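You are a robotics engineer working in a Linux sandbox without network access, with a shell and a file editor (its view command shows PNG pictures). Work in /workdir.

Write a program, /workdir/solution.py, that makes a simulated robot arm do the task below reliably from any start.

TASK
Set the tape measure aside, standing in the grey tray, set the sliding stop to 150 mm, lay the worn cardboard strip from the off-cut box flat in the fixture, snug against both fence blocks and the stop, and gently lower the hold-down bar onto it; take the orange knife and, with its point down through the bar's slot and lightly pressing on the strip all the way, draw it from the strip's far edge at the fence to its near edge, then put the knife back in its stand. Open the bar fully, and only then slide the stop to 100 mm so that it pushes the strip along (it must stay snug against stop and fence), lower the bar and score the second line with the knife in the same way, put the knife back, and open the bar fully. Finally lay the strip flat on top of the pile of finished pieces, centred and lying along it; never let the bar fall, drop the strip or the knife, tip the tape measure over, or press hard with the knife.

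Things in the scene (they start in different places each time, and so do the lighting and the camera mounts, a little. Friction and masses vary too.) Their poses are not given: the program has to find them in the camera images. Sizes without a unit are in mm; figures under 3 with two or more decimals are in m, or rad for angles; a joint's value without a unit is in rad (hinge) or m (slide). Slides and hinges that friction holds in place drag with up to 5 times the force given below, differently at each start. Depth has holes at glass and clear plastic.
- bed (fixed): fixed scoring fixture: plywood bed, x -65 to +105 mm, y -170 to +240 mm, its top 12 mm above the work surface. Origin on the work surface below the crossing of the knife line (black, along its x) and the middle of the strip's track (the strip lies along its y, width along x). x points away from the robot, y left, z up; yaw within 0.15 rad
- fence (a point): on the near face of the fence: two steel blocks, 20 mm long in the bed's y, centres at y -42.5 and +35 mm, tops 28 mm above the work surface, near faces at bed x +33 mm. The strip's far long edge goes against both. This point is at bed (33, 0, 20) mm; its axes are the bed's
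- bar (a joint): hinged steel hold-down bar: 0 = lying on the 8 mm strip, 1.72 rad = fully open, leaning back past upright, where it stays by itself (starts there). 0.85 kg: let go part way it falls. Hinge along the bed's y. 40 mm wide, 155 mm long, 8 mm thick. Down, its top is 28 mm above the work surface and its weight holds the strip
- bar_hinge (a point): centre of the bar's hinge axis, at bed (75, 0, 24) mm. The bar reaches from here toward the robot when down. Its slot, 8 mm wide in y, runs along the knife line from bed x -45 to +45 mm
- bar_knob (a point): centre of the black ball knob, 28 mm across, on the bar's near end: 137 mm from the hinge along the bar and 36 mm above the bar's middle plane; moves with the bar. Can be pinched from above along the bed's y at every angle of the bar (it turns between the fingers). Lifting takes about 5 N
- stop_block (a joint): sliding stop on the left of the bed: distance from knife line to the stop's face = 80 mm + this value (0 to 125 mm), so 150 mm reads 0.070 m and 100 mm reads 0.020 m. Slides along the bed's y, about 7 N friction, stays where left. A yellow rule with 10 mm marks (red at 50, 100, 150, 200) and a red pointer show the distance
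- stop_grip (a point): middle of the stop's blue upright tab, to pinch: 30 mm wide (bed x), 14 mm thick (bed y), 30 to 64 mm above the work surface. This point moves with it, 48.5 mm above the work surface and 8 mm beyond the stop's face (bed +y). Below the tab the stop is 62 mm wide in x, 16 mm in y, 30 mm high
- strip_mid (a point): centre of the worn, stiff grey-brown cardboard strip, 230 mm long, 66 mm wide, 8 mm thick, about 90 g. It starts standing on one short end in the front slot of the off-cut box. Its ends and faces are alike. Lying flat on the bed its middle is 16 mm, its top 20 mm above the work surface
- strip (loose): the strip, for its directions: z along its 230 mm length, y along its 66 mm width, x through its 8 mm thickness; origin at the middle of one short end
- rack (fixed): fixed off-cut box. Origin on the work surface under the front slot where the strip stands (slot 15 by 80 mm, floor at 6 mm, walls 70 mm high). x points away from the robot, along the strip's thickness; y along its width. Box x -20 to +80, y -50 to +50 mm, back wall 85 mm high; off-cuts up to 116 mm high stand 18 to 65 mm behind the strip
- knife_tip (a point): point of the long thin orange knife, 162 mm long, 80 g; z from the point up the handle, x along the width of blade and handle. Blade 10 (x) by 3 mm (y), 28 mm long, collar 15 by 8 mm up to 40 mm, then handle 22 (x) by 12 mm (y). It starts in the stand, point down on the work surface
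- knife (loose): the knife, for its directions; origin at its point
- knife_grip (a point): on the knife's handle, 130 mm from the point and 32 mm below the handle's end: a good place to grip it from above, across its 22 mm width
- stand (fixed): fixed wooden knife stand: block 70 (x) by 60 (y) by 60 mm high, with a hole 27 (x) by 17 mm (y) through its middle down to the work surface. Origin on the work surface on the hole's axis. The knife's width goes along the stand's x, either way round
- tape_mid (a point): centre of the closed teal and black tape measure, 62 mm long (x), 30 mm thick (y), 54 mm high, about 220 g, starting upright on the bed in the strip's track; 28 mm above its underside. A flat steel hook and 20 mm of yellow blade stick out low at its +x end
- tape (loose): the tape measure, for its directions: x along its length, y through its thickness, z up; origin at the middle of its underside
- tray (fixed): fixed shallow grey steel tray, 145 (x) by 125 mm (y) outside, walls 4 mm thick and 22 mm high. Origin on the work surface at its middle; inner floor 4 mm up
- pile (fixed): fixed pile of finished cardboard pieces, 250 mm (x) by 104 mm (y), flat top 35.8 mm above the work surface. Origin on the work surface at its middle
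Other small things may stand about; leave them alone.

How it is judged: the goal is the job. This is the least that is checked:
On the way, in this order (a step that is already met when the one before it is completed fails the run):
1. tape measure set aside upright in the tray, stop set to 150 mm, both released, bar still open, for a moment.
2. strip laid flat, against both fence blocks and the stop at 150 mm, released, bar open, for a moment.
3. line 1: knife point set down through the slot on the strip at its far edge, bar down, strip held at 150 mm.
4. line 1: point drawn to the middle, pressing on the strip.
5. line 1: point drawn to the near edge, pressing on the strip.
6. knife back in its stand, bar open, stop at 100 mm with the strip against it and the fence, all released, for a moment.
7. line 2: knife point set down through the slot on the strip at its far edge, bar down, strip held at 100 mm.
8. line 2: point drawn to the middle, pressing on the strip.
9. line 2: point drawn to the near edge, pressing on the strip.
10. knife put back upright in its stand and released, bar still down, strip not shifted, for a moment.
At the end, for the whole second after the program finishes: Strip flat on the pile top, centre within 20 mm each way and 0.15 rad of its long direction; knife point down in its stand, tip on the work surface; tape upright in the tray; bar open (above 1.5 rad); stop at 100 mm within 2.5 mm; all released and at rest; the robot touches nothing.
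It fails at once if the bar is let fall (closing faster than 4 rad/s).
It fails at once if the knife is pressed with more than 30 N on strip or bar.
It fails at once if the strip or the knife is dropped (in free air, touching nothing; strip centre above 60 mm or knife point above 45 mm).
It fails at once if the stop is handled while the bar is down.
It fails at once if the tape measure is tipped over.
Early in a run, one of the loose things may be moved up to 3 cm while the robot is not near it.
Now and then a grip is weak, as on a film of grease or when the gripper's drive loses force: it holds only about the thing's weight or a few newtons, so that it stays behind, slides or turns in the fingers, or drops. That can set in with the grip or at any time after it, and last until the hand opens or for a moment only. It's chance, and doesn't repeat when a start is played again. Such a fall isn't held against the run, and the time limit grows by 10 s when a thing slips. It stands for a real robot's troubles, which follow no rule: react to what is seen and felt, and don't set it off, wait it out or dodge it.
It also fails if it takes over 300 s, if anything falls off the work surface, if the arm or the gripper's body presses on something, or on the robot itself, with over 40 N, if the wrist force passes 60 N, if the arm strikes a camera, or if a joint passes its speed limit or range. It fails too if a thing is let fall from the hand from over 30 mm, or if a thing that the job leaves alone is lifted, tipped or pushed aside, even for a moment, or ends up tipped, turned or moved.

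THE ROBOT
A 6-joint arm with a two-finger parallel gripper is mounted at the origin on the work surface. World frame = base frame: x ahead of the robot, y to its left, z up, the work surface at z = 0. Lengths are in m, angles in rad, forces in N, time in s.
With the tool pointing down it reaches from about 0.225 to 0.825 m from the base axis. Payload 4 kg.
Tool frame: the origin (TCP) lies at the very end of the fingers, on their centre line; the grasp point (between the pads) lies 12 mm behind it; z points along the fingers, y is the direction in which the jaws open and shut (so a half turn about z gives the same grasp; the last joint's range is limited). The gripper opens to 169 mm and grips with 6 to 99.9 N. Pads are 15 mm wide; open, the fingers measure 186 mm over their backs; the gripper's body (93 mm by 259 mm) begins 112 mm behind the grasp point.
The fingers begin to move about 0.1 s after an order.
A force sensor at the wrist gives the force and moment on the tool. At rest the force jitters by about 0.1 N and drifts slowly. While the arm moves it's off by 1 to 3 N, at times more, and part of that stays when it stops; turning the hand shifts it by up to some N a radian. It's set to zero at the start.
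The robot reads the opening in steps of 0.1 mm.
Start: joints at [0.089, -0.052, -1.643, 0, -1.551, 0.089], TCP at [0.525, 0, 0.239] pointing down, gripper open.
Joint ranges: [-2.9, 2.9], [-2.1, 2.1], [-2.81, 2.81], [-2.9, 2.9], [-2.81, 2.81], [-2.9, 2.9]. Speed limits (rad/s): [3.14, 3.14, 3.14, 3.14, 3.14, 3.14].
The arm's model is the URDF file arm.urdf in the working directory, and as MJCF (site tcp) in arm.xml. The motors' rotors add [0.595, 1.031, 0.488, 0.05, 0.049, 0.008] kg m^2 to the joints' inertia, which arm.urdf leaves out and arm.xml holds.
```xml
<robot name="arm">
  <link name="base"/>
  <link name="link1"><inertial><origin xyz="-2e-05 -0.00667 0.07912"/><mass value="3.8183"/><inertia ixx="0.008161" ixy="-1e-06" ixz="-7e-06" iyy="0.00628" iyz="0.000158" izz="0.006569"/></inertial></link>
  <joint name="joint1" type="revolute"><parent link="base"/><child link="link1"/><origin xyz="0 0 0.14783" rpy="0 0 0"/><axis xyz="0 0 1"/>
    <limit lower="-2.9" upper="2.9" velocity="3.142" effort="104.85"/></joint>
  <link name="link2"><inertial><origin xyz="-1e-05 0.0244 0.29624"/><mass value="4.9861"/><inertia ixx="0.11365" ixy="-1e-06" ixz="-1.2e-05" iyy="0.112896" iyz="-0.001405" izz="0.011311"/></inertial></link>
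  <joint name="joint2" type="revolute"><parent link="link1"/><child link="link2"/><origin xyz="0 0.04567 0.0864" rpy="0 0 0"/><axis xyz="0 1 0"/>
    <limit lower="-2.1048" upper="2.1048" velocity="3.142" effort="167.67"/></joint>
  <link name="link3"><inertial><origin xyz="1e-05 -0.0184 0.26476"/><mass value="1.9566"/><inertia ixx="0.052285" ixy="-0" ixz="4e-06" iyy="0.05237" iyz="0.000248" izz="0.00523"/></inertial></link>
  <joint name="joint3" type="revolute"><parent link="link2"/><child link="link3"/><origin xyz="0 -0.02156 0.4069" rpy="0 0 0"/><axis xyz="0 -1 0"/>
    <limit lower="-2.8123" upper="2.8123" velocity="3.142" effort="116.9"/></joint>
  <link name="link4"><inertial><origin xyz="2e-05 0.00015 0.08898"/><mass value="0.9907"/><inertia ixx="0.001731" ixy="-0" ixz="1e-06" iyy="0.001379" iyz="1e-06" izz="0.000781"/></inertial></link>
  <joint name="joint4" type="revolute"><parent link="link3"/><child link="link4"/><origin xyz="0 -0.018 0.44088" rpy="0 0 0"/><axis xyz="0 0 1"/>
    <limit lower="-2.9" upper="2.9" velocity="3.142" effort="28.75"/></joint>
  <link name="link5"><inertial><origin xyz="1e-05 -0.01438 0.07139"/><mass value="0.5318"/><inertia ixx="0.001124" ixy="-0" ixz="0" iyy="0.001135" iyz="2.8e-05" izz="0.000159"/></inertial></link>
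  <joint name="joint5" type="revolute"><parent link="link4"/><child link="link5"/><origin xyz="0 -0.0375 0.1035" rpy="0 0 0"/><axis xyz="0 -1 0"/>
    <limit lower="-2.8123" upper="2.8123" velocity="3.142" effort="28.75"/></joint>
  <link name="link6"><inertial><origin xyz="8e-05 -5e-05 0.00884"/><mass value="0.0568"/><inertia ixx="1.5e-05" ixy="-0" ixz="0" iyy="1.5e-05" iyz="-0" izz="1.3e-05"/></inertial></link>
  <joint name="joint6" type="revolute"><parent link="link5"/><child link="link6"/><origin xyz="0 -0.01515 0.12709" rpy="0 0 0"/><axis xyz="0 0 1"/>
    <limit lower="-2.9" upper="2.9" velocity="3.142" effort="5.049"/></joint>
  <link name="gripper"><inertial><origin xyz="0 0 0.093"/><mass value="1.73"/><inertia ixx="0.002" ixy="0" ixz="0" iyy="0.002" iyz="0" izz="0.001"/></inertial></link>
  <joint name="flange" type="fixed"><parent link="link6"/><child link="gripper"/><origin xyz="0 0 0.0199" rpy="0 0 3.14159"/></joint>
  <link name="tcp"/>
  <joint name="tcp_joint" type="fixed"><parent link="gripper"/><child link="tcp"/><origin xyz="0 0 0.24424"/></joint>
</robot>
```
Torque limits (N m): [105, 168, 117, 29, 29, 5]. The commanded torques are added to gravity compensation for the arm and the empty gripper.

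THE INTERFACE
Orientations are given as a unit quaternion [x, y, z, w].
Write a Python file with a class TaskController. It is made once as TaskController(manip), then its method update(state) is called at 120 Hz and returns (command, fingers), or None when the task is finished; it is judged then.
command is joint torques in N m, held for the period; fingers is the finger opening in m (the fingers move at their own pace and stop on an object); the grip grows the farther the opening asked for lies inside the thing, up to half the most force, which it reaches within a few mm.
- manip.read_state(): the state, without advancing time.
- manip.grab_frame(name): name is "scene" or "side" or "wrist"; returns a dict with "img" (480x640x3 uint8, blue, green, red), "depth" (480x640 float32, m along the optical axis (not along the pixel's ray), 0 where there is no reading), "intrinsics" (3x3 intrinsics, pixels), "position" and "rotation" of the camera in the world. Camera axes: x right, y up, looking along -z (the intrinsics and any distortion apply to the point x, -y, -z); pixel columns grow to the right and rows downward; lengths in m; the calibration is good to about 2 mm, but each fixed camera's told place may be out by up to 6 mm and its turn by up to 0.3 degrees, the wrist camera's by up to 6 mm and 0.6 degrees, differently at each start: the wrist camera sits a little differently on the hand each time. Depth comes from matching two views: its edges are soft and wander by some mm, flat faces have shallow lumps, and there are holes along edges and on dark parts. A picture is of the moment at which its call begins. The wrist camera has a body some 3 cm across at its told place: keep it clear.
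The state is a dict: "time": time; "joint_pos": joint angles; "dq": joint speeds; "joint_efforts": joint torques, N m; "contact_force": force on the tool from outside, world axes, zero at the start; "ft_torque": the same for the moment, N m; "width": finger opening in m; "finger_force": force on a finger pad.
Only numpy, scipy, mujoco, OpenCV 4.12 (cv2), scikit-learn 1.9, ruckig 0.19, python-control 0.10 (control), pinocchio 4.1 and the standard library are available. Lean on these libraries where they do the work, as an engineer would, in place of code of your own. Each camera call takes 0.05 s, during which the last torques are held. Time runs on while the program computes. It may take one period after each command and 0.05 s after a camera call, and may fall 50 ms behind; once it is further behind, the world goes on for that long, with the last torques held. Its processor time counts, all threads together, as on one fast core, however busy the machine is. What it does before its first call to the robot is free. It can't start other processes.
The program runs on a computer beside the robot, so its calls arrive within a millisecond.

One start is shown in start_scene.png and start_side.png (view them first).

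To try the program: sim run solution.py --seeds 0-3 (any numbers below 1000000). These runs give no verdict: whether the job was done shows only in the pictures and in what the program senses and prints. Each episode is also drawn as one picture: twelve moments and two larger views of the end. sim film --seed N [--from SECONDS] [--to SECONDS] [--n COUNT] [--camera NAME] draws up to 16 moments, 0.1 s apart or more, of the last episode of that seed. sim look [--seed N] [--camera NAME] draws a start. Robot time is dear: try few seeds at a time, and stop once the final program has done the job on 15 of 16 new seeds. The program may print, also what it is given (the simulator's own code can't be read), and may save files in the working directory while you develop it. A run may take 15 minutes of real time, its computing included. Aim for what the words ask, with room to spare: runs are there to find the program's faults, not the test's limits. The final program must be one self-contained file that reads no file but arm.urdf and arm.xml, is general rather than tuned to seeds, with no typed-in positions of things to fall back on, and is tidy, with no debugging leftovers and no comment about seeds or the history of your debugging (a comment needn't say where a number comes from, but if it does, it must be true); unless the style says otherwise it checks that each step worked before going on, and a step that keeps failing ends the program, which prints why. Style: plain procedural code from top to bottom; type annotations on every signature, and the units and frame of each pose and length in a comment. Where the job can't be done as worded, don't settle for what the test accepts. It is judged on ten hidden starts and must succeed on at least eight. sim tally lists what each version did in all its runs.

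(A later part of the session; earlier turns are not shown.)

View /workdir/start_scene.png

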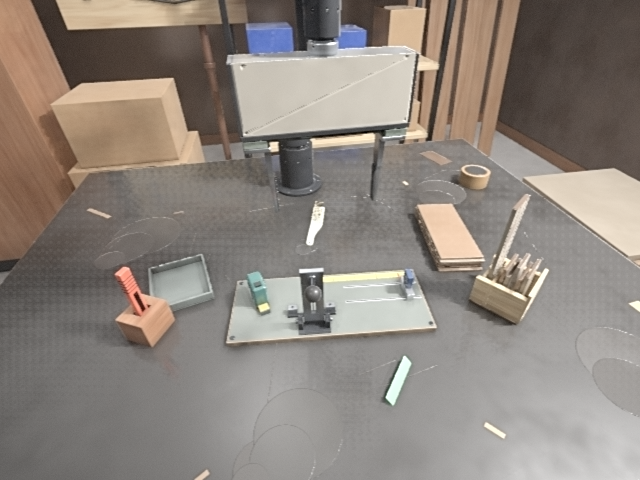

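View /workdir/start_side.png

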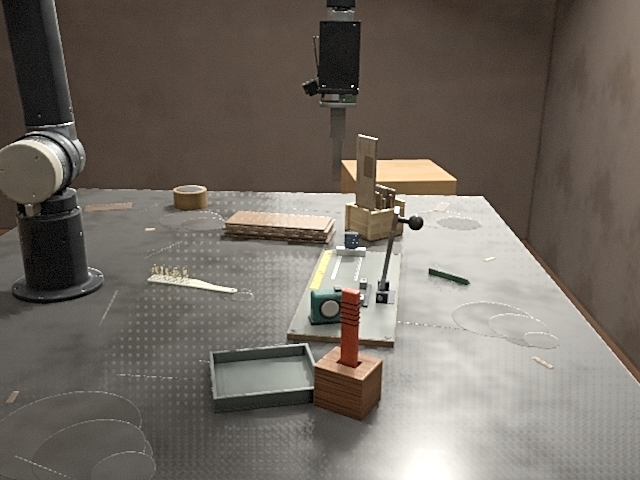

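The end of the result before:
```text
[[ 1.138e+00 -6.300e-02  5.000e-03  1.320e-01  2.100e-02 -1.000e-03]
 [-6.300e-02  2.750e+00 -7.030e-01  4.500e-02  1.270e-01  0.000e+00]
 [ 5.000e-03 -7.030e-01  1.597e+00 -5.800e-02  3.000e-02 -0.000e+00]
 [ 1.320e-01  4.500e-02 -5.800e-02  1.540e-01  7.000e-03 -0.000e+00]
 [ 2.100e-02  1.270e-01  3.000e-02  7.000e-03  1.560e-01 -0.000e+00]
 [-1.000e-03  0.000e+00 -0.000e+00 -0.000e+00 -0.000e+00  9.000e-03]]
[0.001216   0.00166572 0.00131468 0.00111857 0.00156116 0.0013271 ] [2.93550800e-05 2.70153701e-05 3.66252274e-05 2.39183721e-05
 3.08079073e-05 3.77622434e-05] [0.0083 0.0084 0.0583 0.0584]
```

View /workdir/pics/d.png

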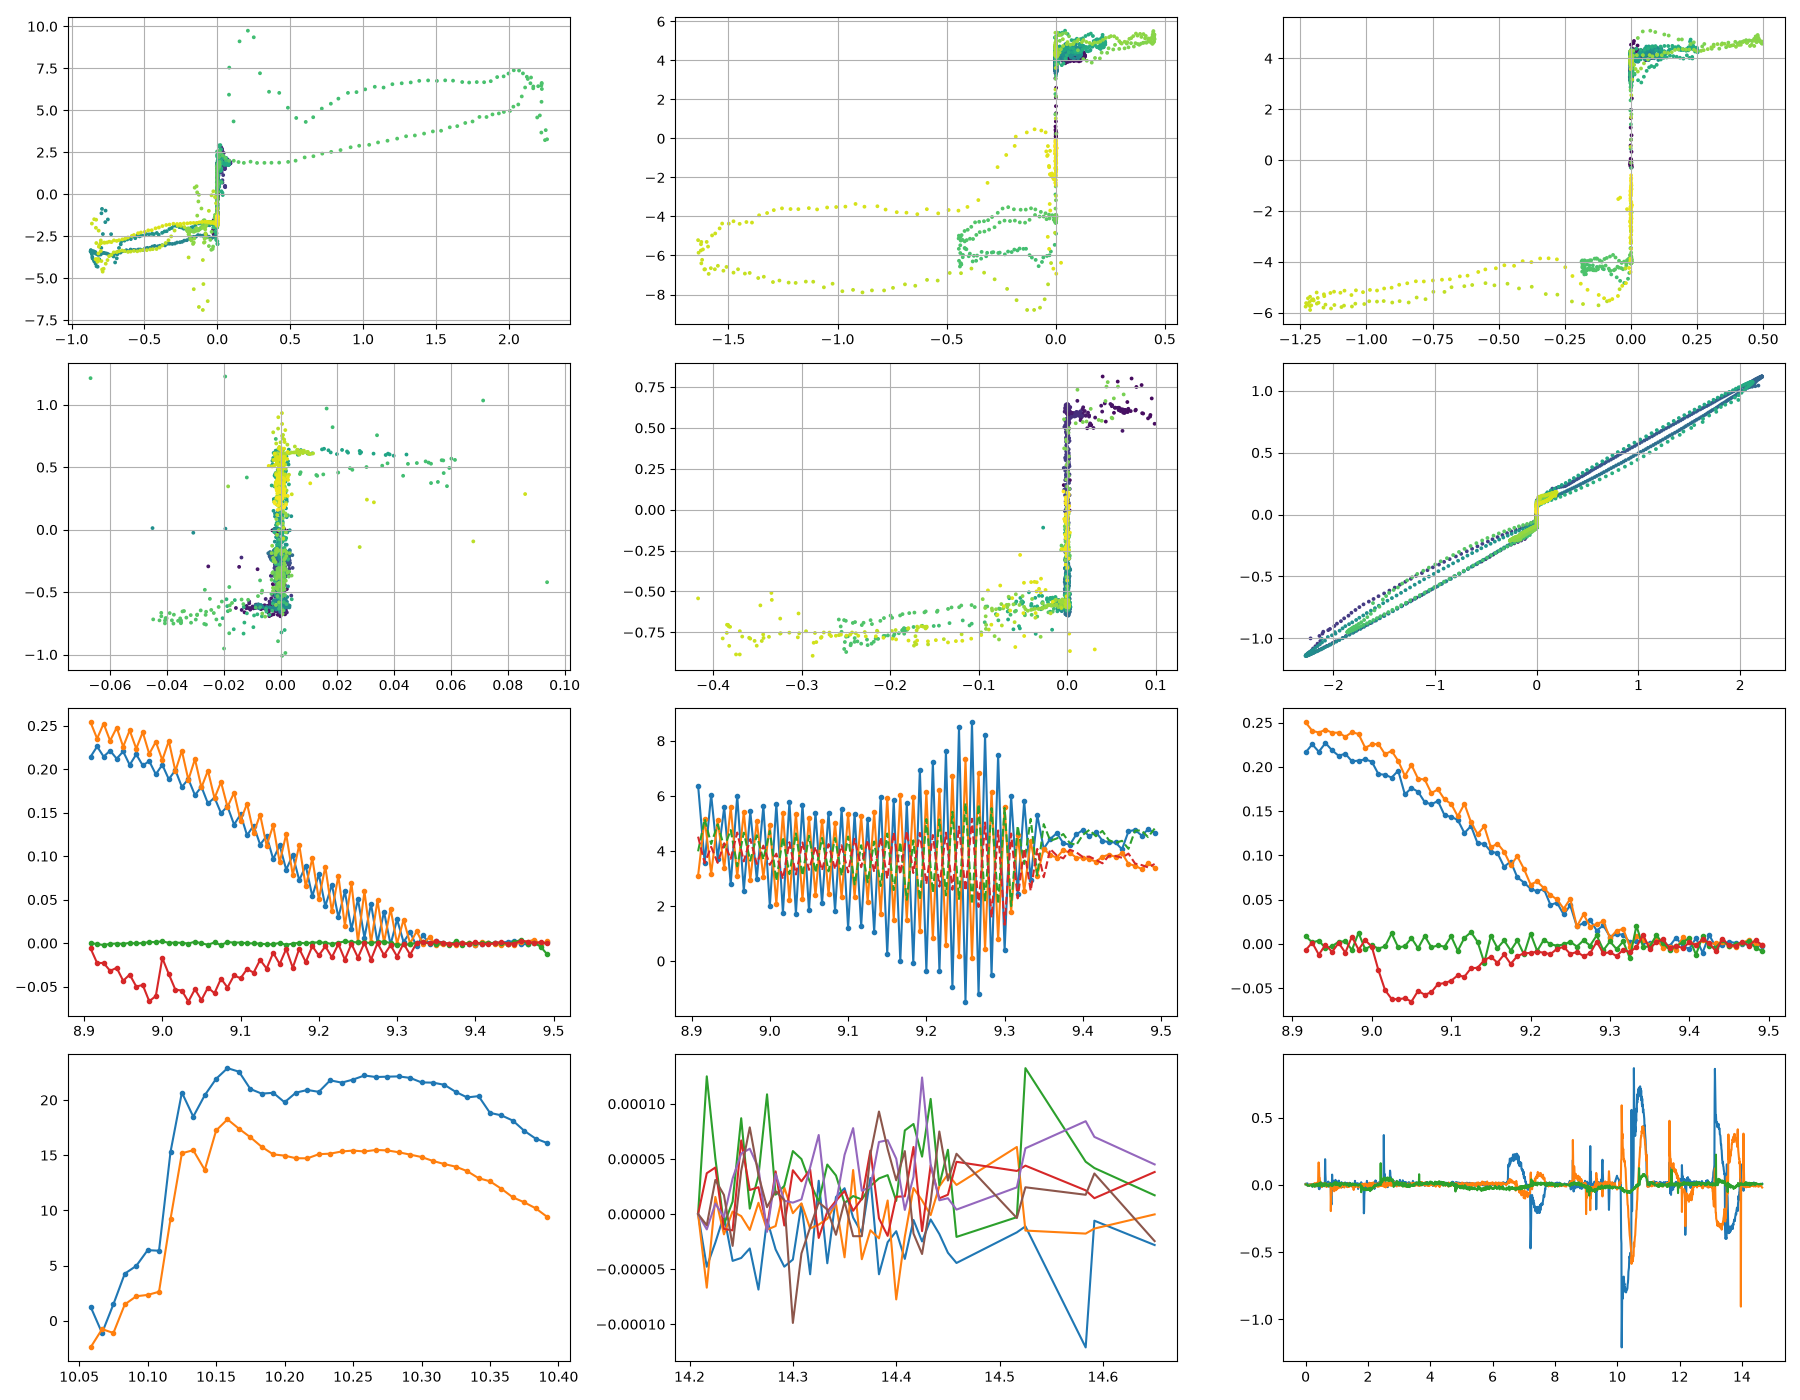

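```bash
cd /workdir; cat > dev/an3.py <<'EOF'
import pickle,glob,numpy as np,cv2,sys
import matplotlib; matplotlib.use('Agg'); import matplotlib.pyplot as plt
log,fr=pickle.load(open(glob.glob('dev/data/p1_*')[0],'rb'))
A=lambda k:np.array([l[k] for l in log])
t=A('time');q=A('joint_pos');dq=A('dq');tau=A('tau');eff=A('joint_efforts')
dt=np.diff(t); dt=np.round(dt*120)/120
th=np.vstack([q[0],q[0]+np.cumsum((dq[1:]+dq[:-1])/2*dt[:,None],0)])
fig,ax=plt.subplots(6,1,figsize=(18,14))
for j in range(6):
    ax[j].plot(t,(th-q)[:,j]*1e3);ax[j].grid(); b=ax[j].twinx(); b.plot(t,eff[:,j],'r',lw=.5)
plt.tight_layout();plt.savefig('pics/d.png')
EOF
python3 dev/an3.py
```

View /workdir/pics/d.png

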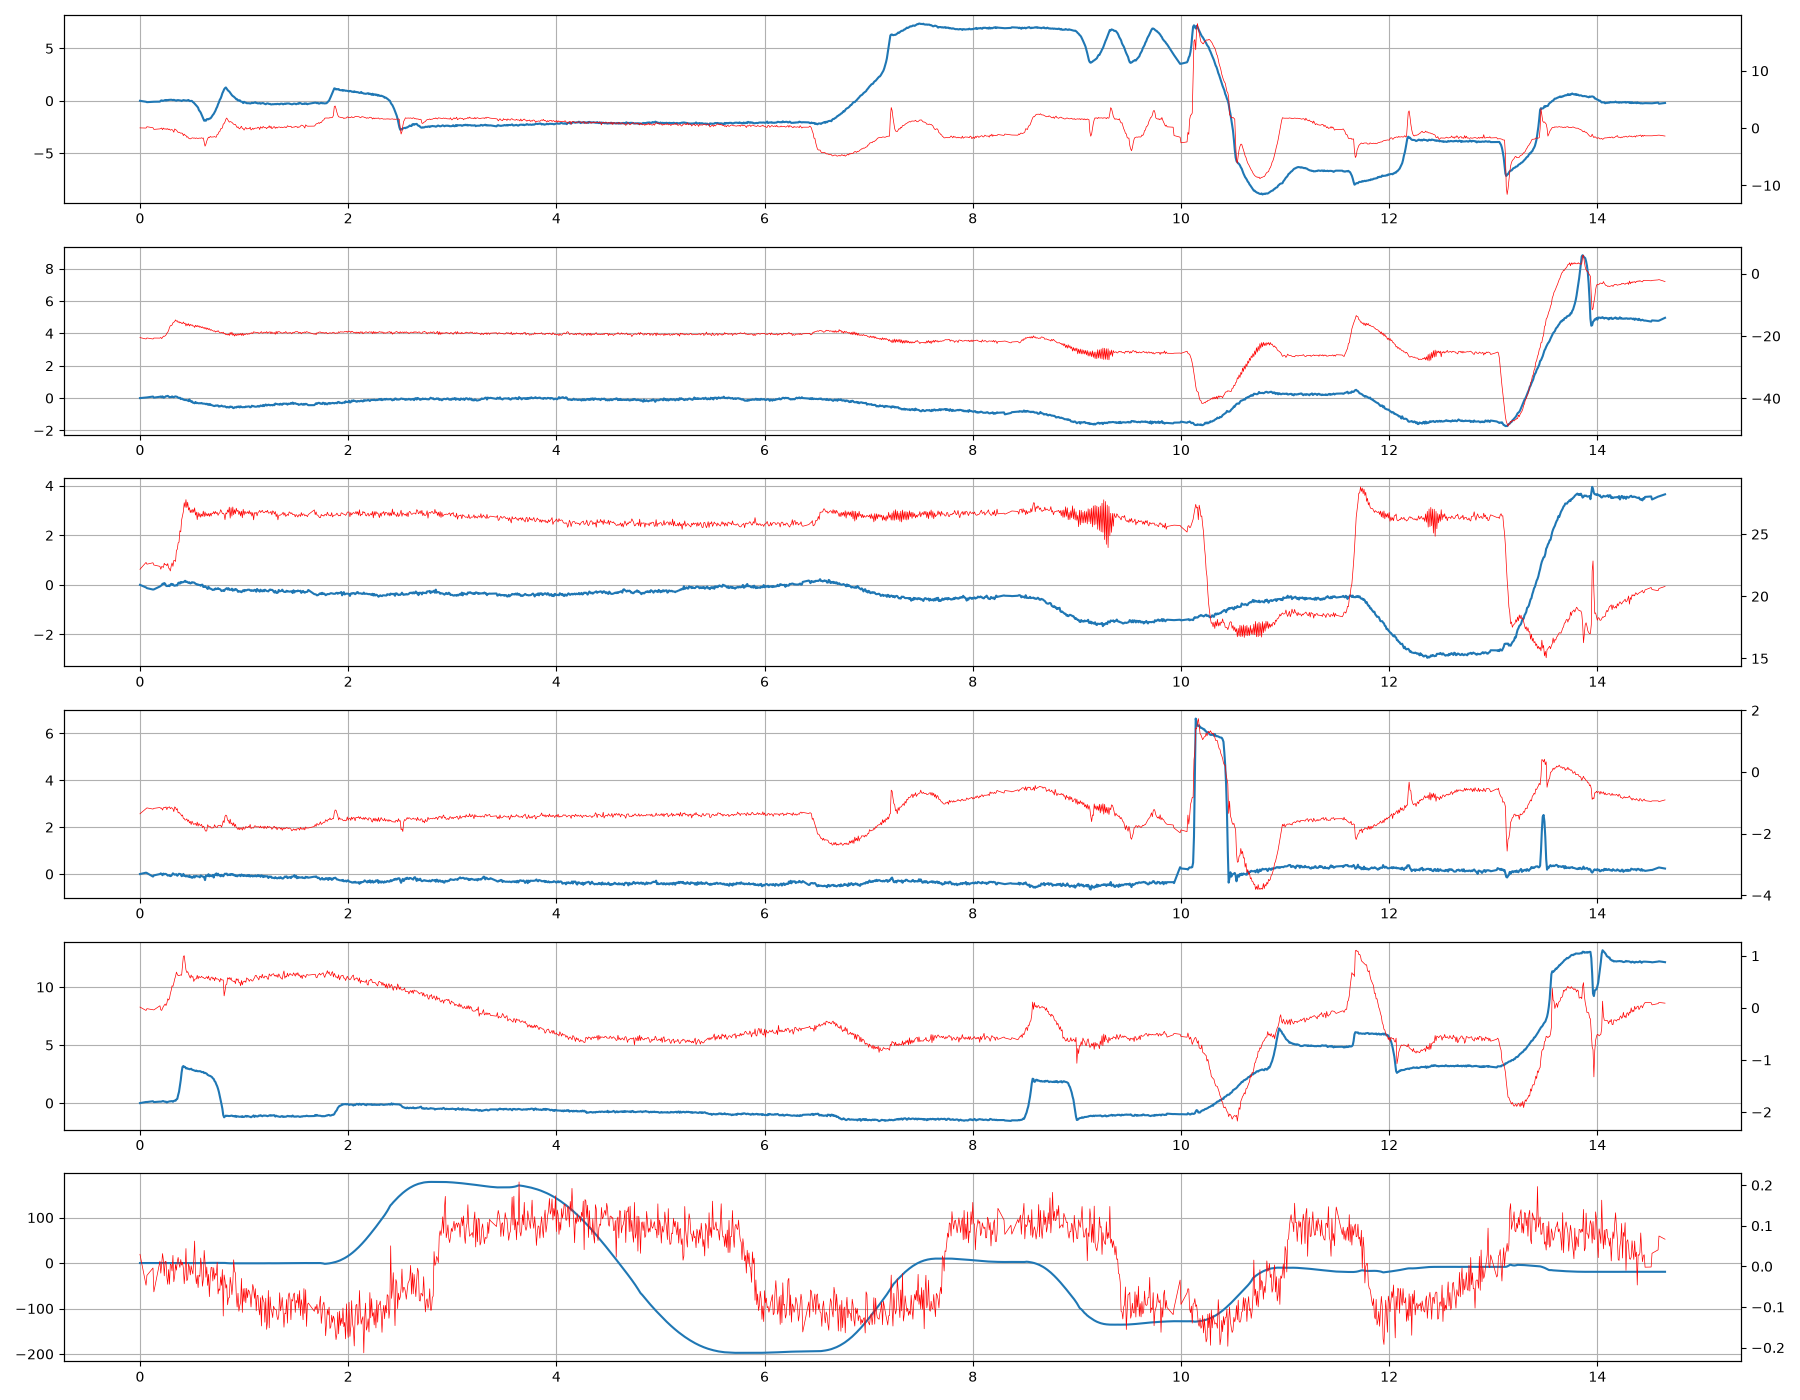

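```bash
cd /workdir; cat > dev/an4.py <<'EOF'
import pickle,glob,numpy as np,cv2,sys
sys.path.insert(0,'dev')
from probe1 import *
import matplotlib; matplotlib.use('Agg'); import matplotlib.pyplot as plt
log,fr=pickle.load(open(glob.glob('dev/data/p1_*')[0],'rb'))
W=[f for f in fr if f['name']=='wrist']
z=lambda f,x0,y0,w,h,s:cv2.resize(f['img'][y0:y0+h,x0:x0+w],None,fx=s,fy=s,interpolation=cv2.INTER_CUBIC)
cv2.imwrite('pics/a.png',np.vstack([z(W[0],90,50,400,250,4),np.hstack([z(W[5],360,130,133,125,6)[:750,:798],z(W[7],200,90,134,125,6)[:750,:802]])]))
def pts(f):
    K=f['intrinsics'];v,u=np.mgrid[:480,:640];d=f['depth']
    return (np.dstack([(u-K[0,2])/K[0,0]*d,-(v-K[1,2])/K[1,1]*d,-d])@Rot.from_quat(f['rotation']).as_matrix().T+f['position'])
fig,ax=plt.subplots(1,2,figsize=(18,12))
for f in fr:
    if f['name']=='wrist' and f['width']<0.16: continue
    P=pts(f)[f['depth']>0];p,R,_=fk(f['q']);T=(P-p)@R*1e3
    m=(abs(T[:,0])<120)&(abs(T[:,1])<160)&(T[:,2]<20)&(T[:,2]>-330)
    c=dict(wrist='r',scene='g',side='b')[f['name']]
    ax[0].plot(T[m,0],-T[m,2],c+',');ax[1].plot(T[m,1],-T[m,2],c+',')
for a in ax:a.set_aspect(1);a.grid();a.locator_params(nbins=25)
plt.tight_layout();plt.savefig('pics/d.png')
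for f in W:
    P=pts(f)[f['depth']>0];m=abs(P[:,2])<0.007
    for it in range(3):
        A=np.c_[P[:,:2]-f['position'][:2],np.ones(len(P))];c=np.linalg.lstsq(A[m],P[m,2],rcond=None)[0];r=P[:,2]-A@c;m=abs(r)<0.002
    b=(r>.009)&(r<.015); pl=(r>.033)&(r<.039)
    print(np.round(f['position'],3),np.round(c*1e3,2),r[m].std()*1e3,np.median(r[b])*1e3,np.median(r[pl])*1e3,pl.sum())
EOF
python3 dev/an4.py
```

View /workdir/pics/a.png

View /workdir/pics/d.png

```text
[ 0.597 -0.018  0.461] [-2.88  2.01  1.39] 0.8266433079927897 12.555072142153584 35.84772444855125 5835
[ 0.621 -0.018  0.445] [-2.8   2.    1.39] 0.814345319392943 12.579698577306742 35.819589110111714 3663
[0.568 0.101 0.445] [-2.06 -3.13  1.37] 0.8109505517562177 12.567948669906498 35.192891778860684 323
[ 0.532 -0.041  0.445] [2.32 2.72 1.42] 0.8142118930943619 12.504912406307215 34.344064930725395 292
[ 0.554 -0.35   0.445] [-1.62  3.45  1.41] 0.8160605635554281 12.444036538376052 35.4922188208274 412
[ 0.532 -0.371  0.445] [1.86 2.5  1.43] 0.8143496480840434 11.600811323193561 36.22991222441706 93
[0.521 0.319 0.525] [-3.64  0.36  1.31] 0.865950746935725 12.586577058958673 35.82688951521308 12896
[0.621 0.319 0.525] [-3.51  0.36  1.32] 0.8640121031696025 12.619930892965161 35.88890444494563 9415
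[ 0.371 -0.018  0.575] [-2.9   1.97  1.35] 0.900296760954126 12.531820034036816 35.888617948588674 12465
```

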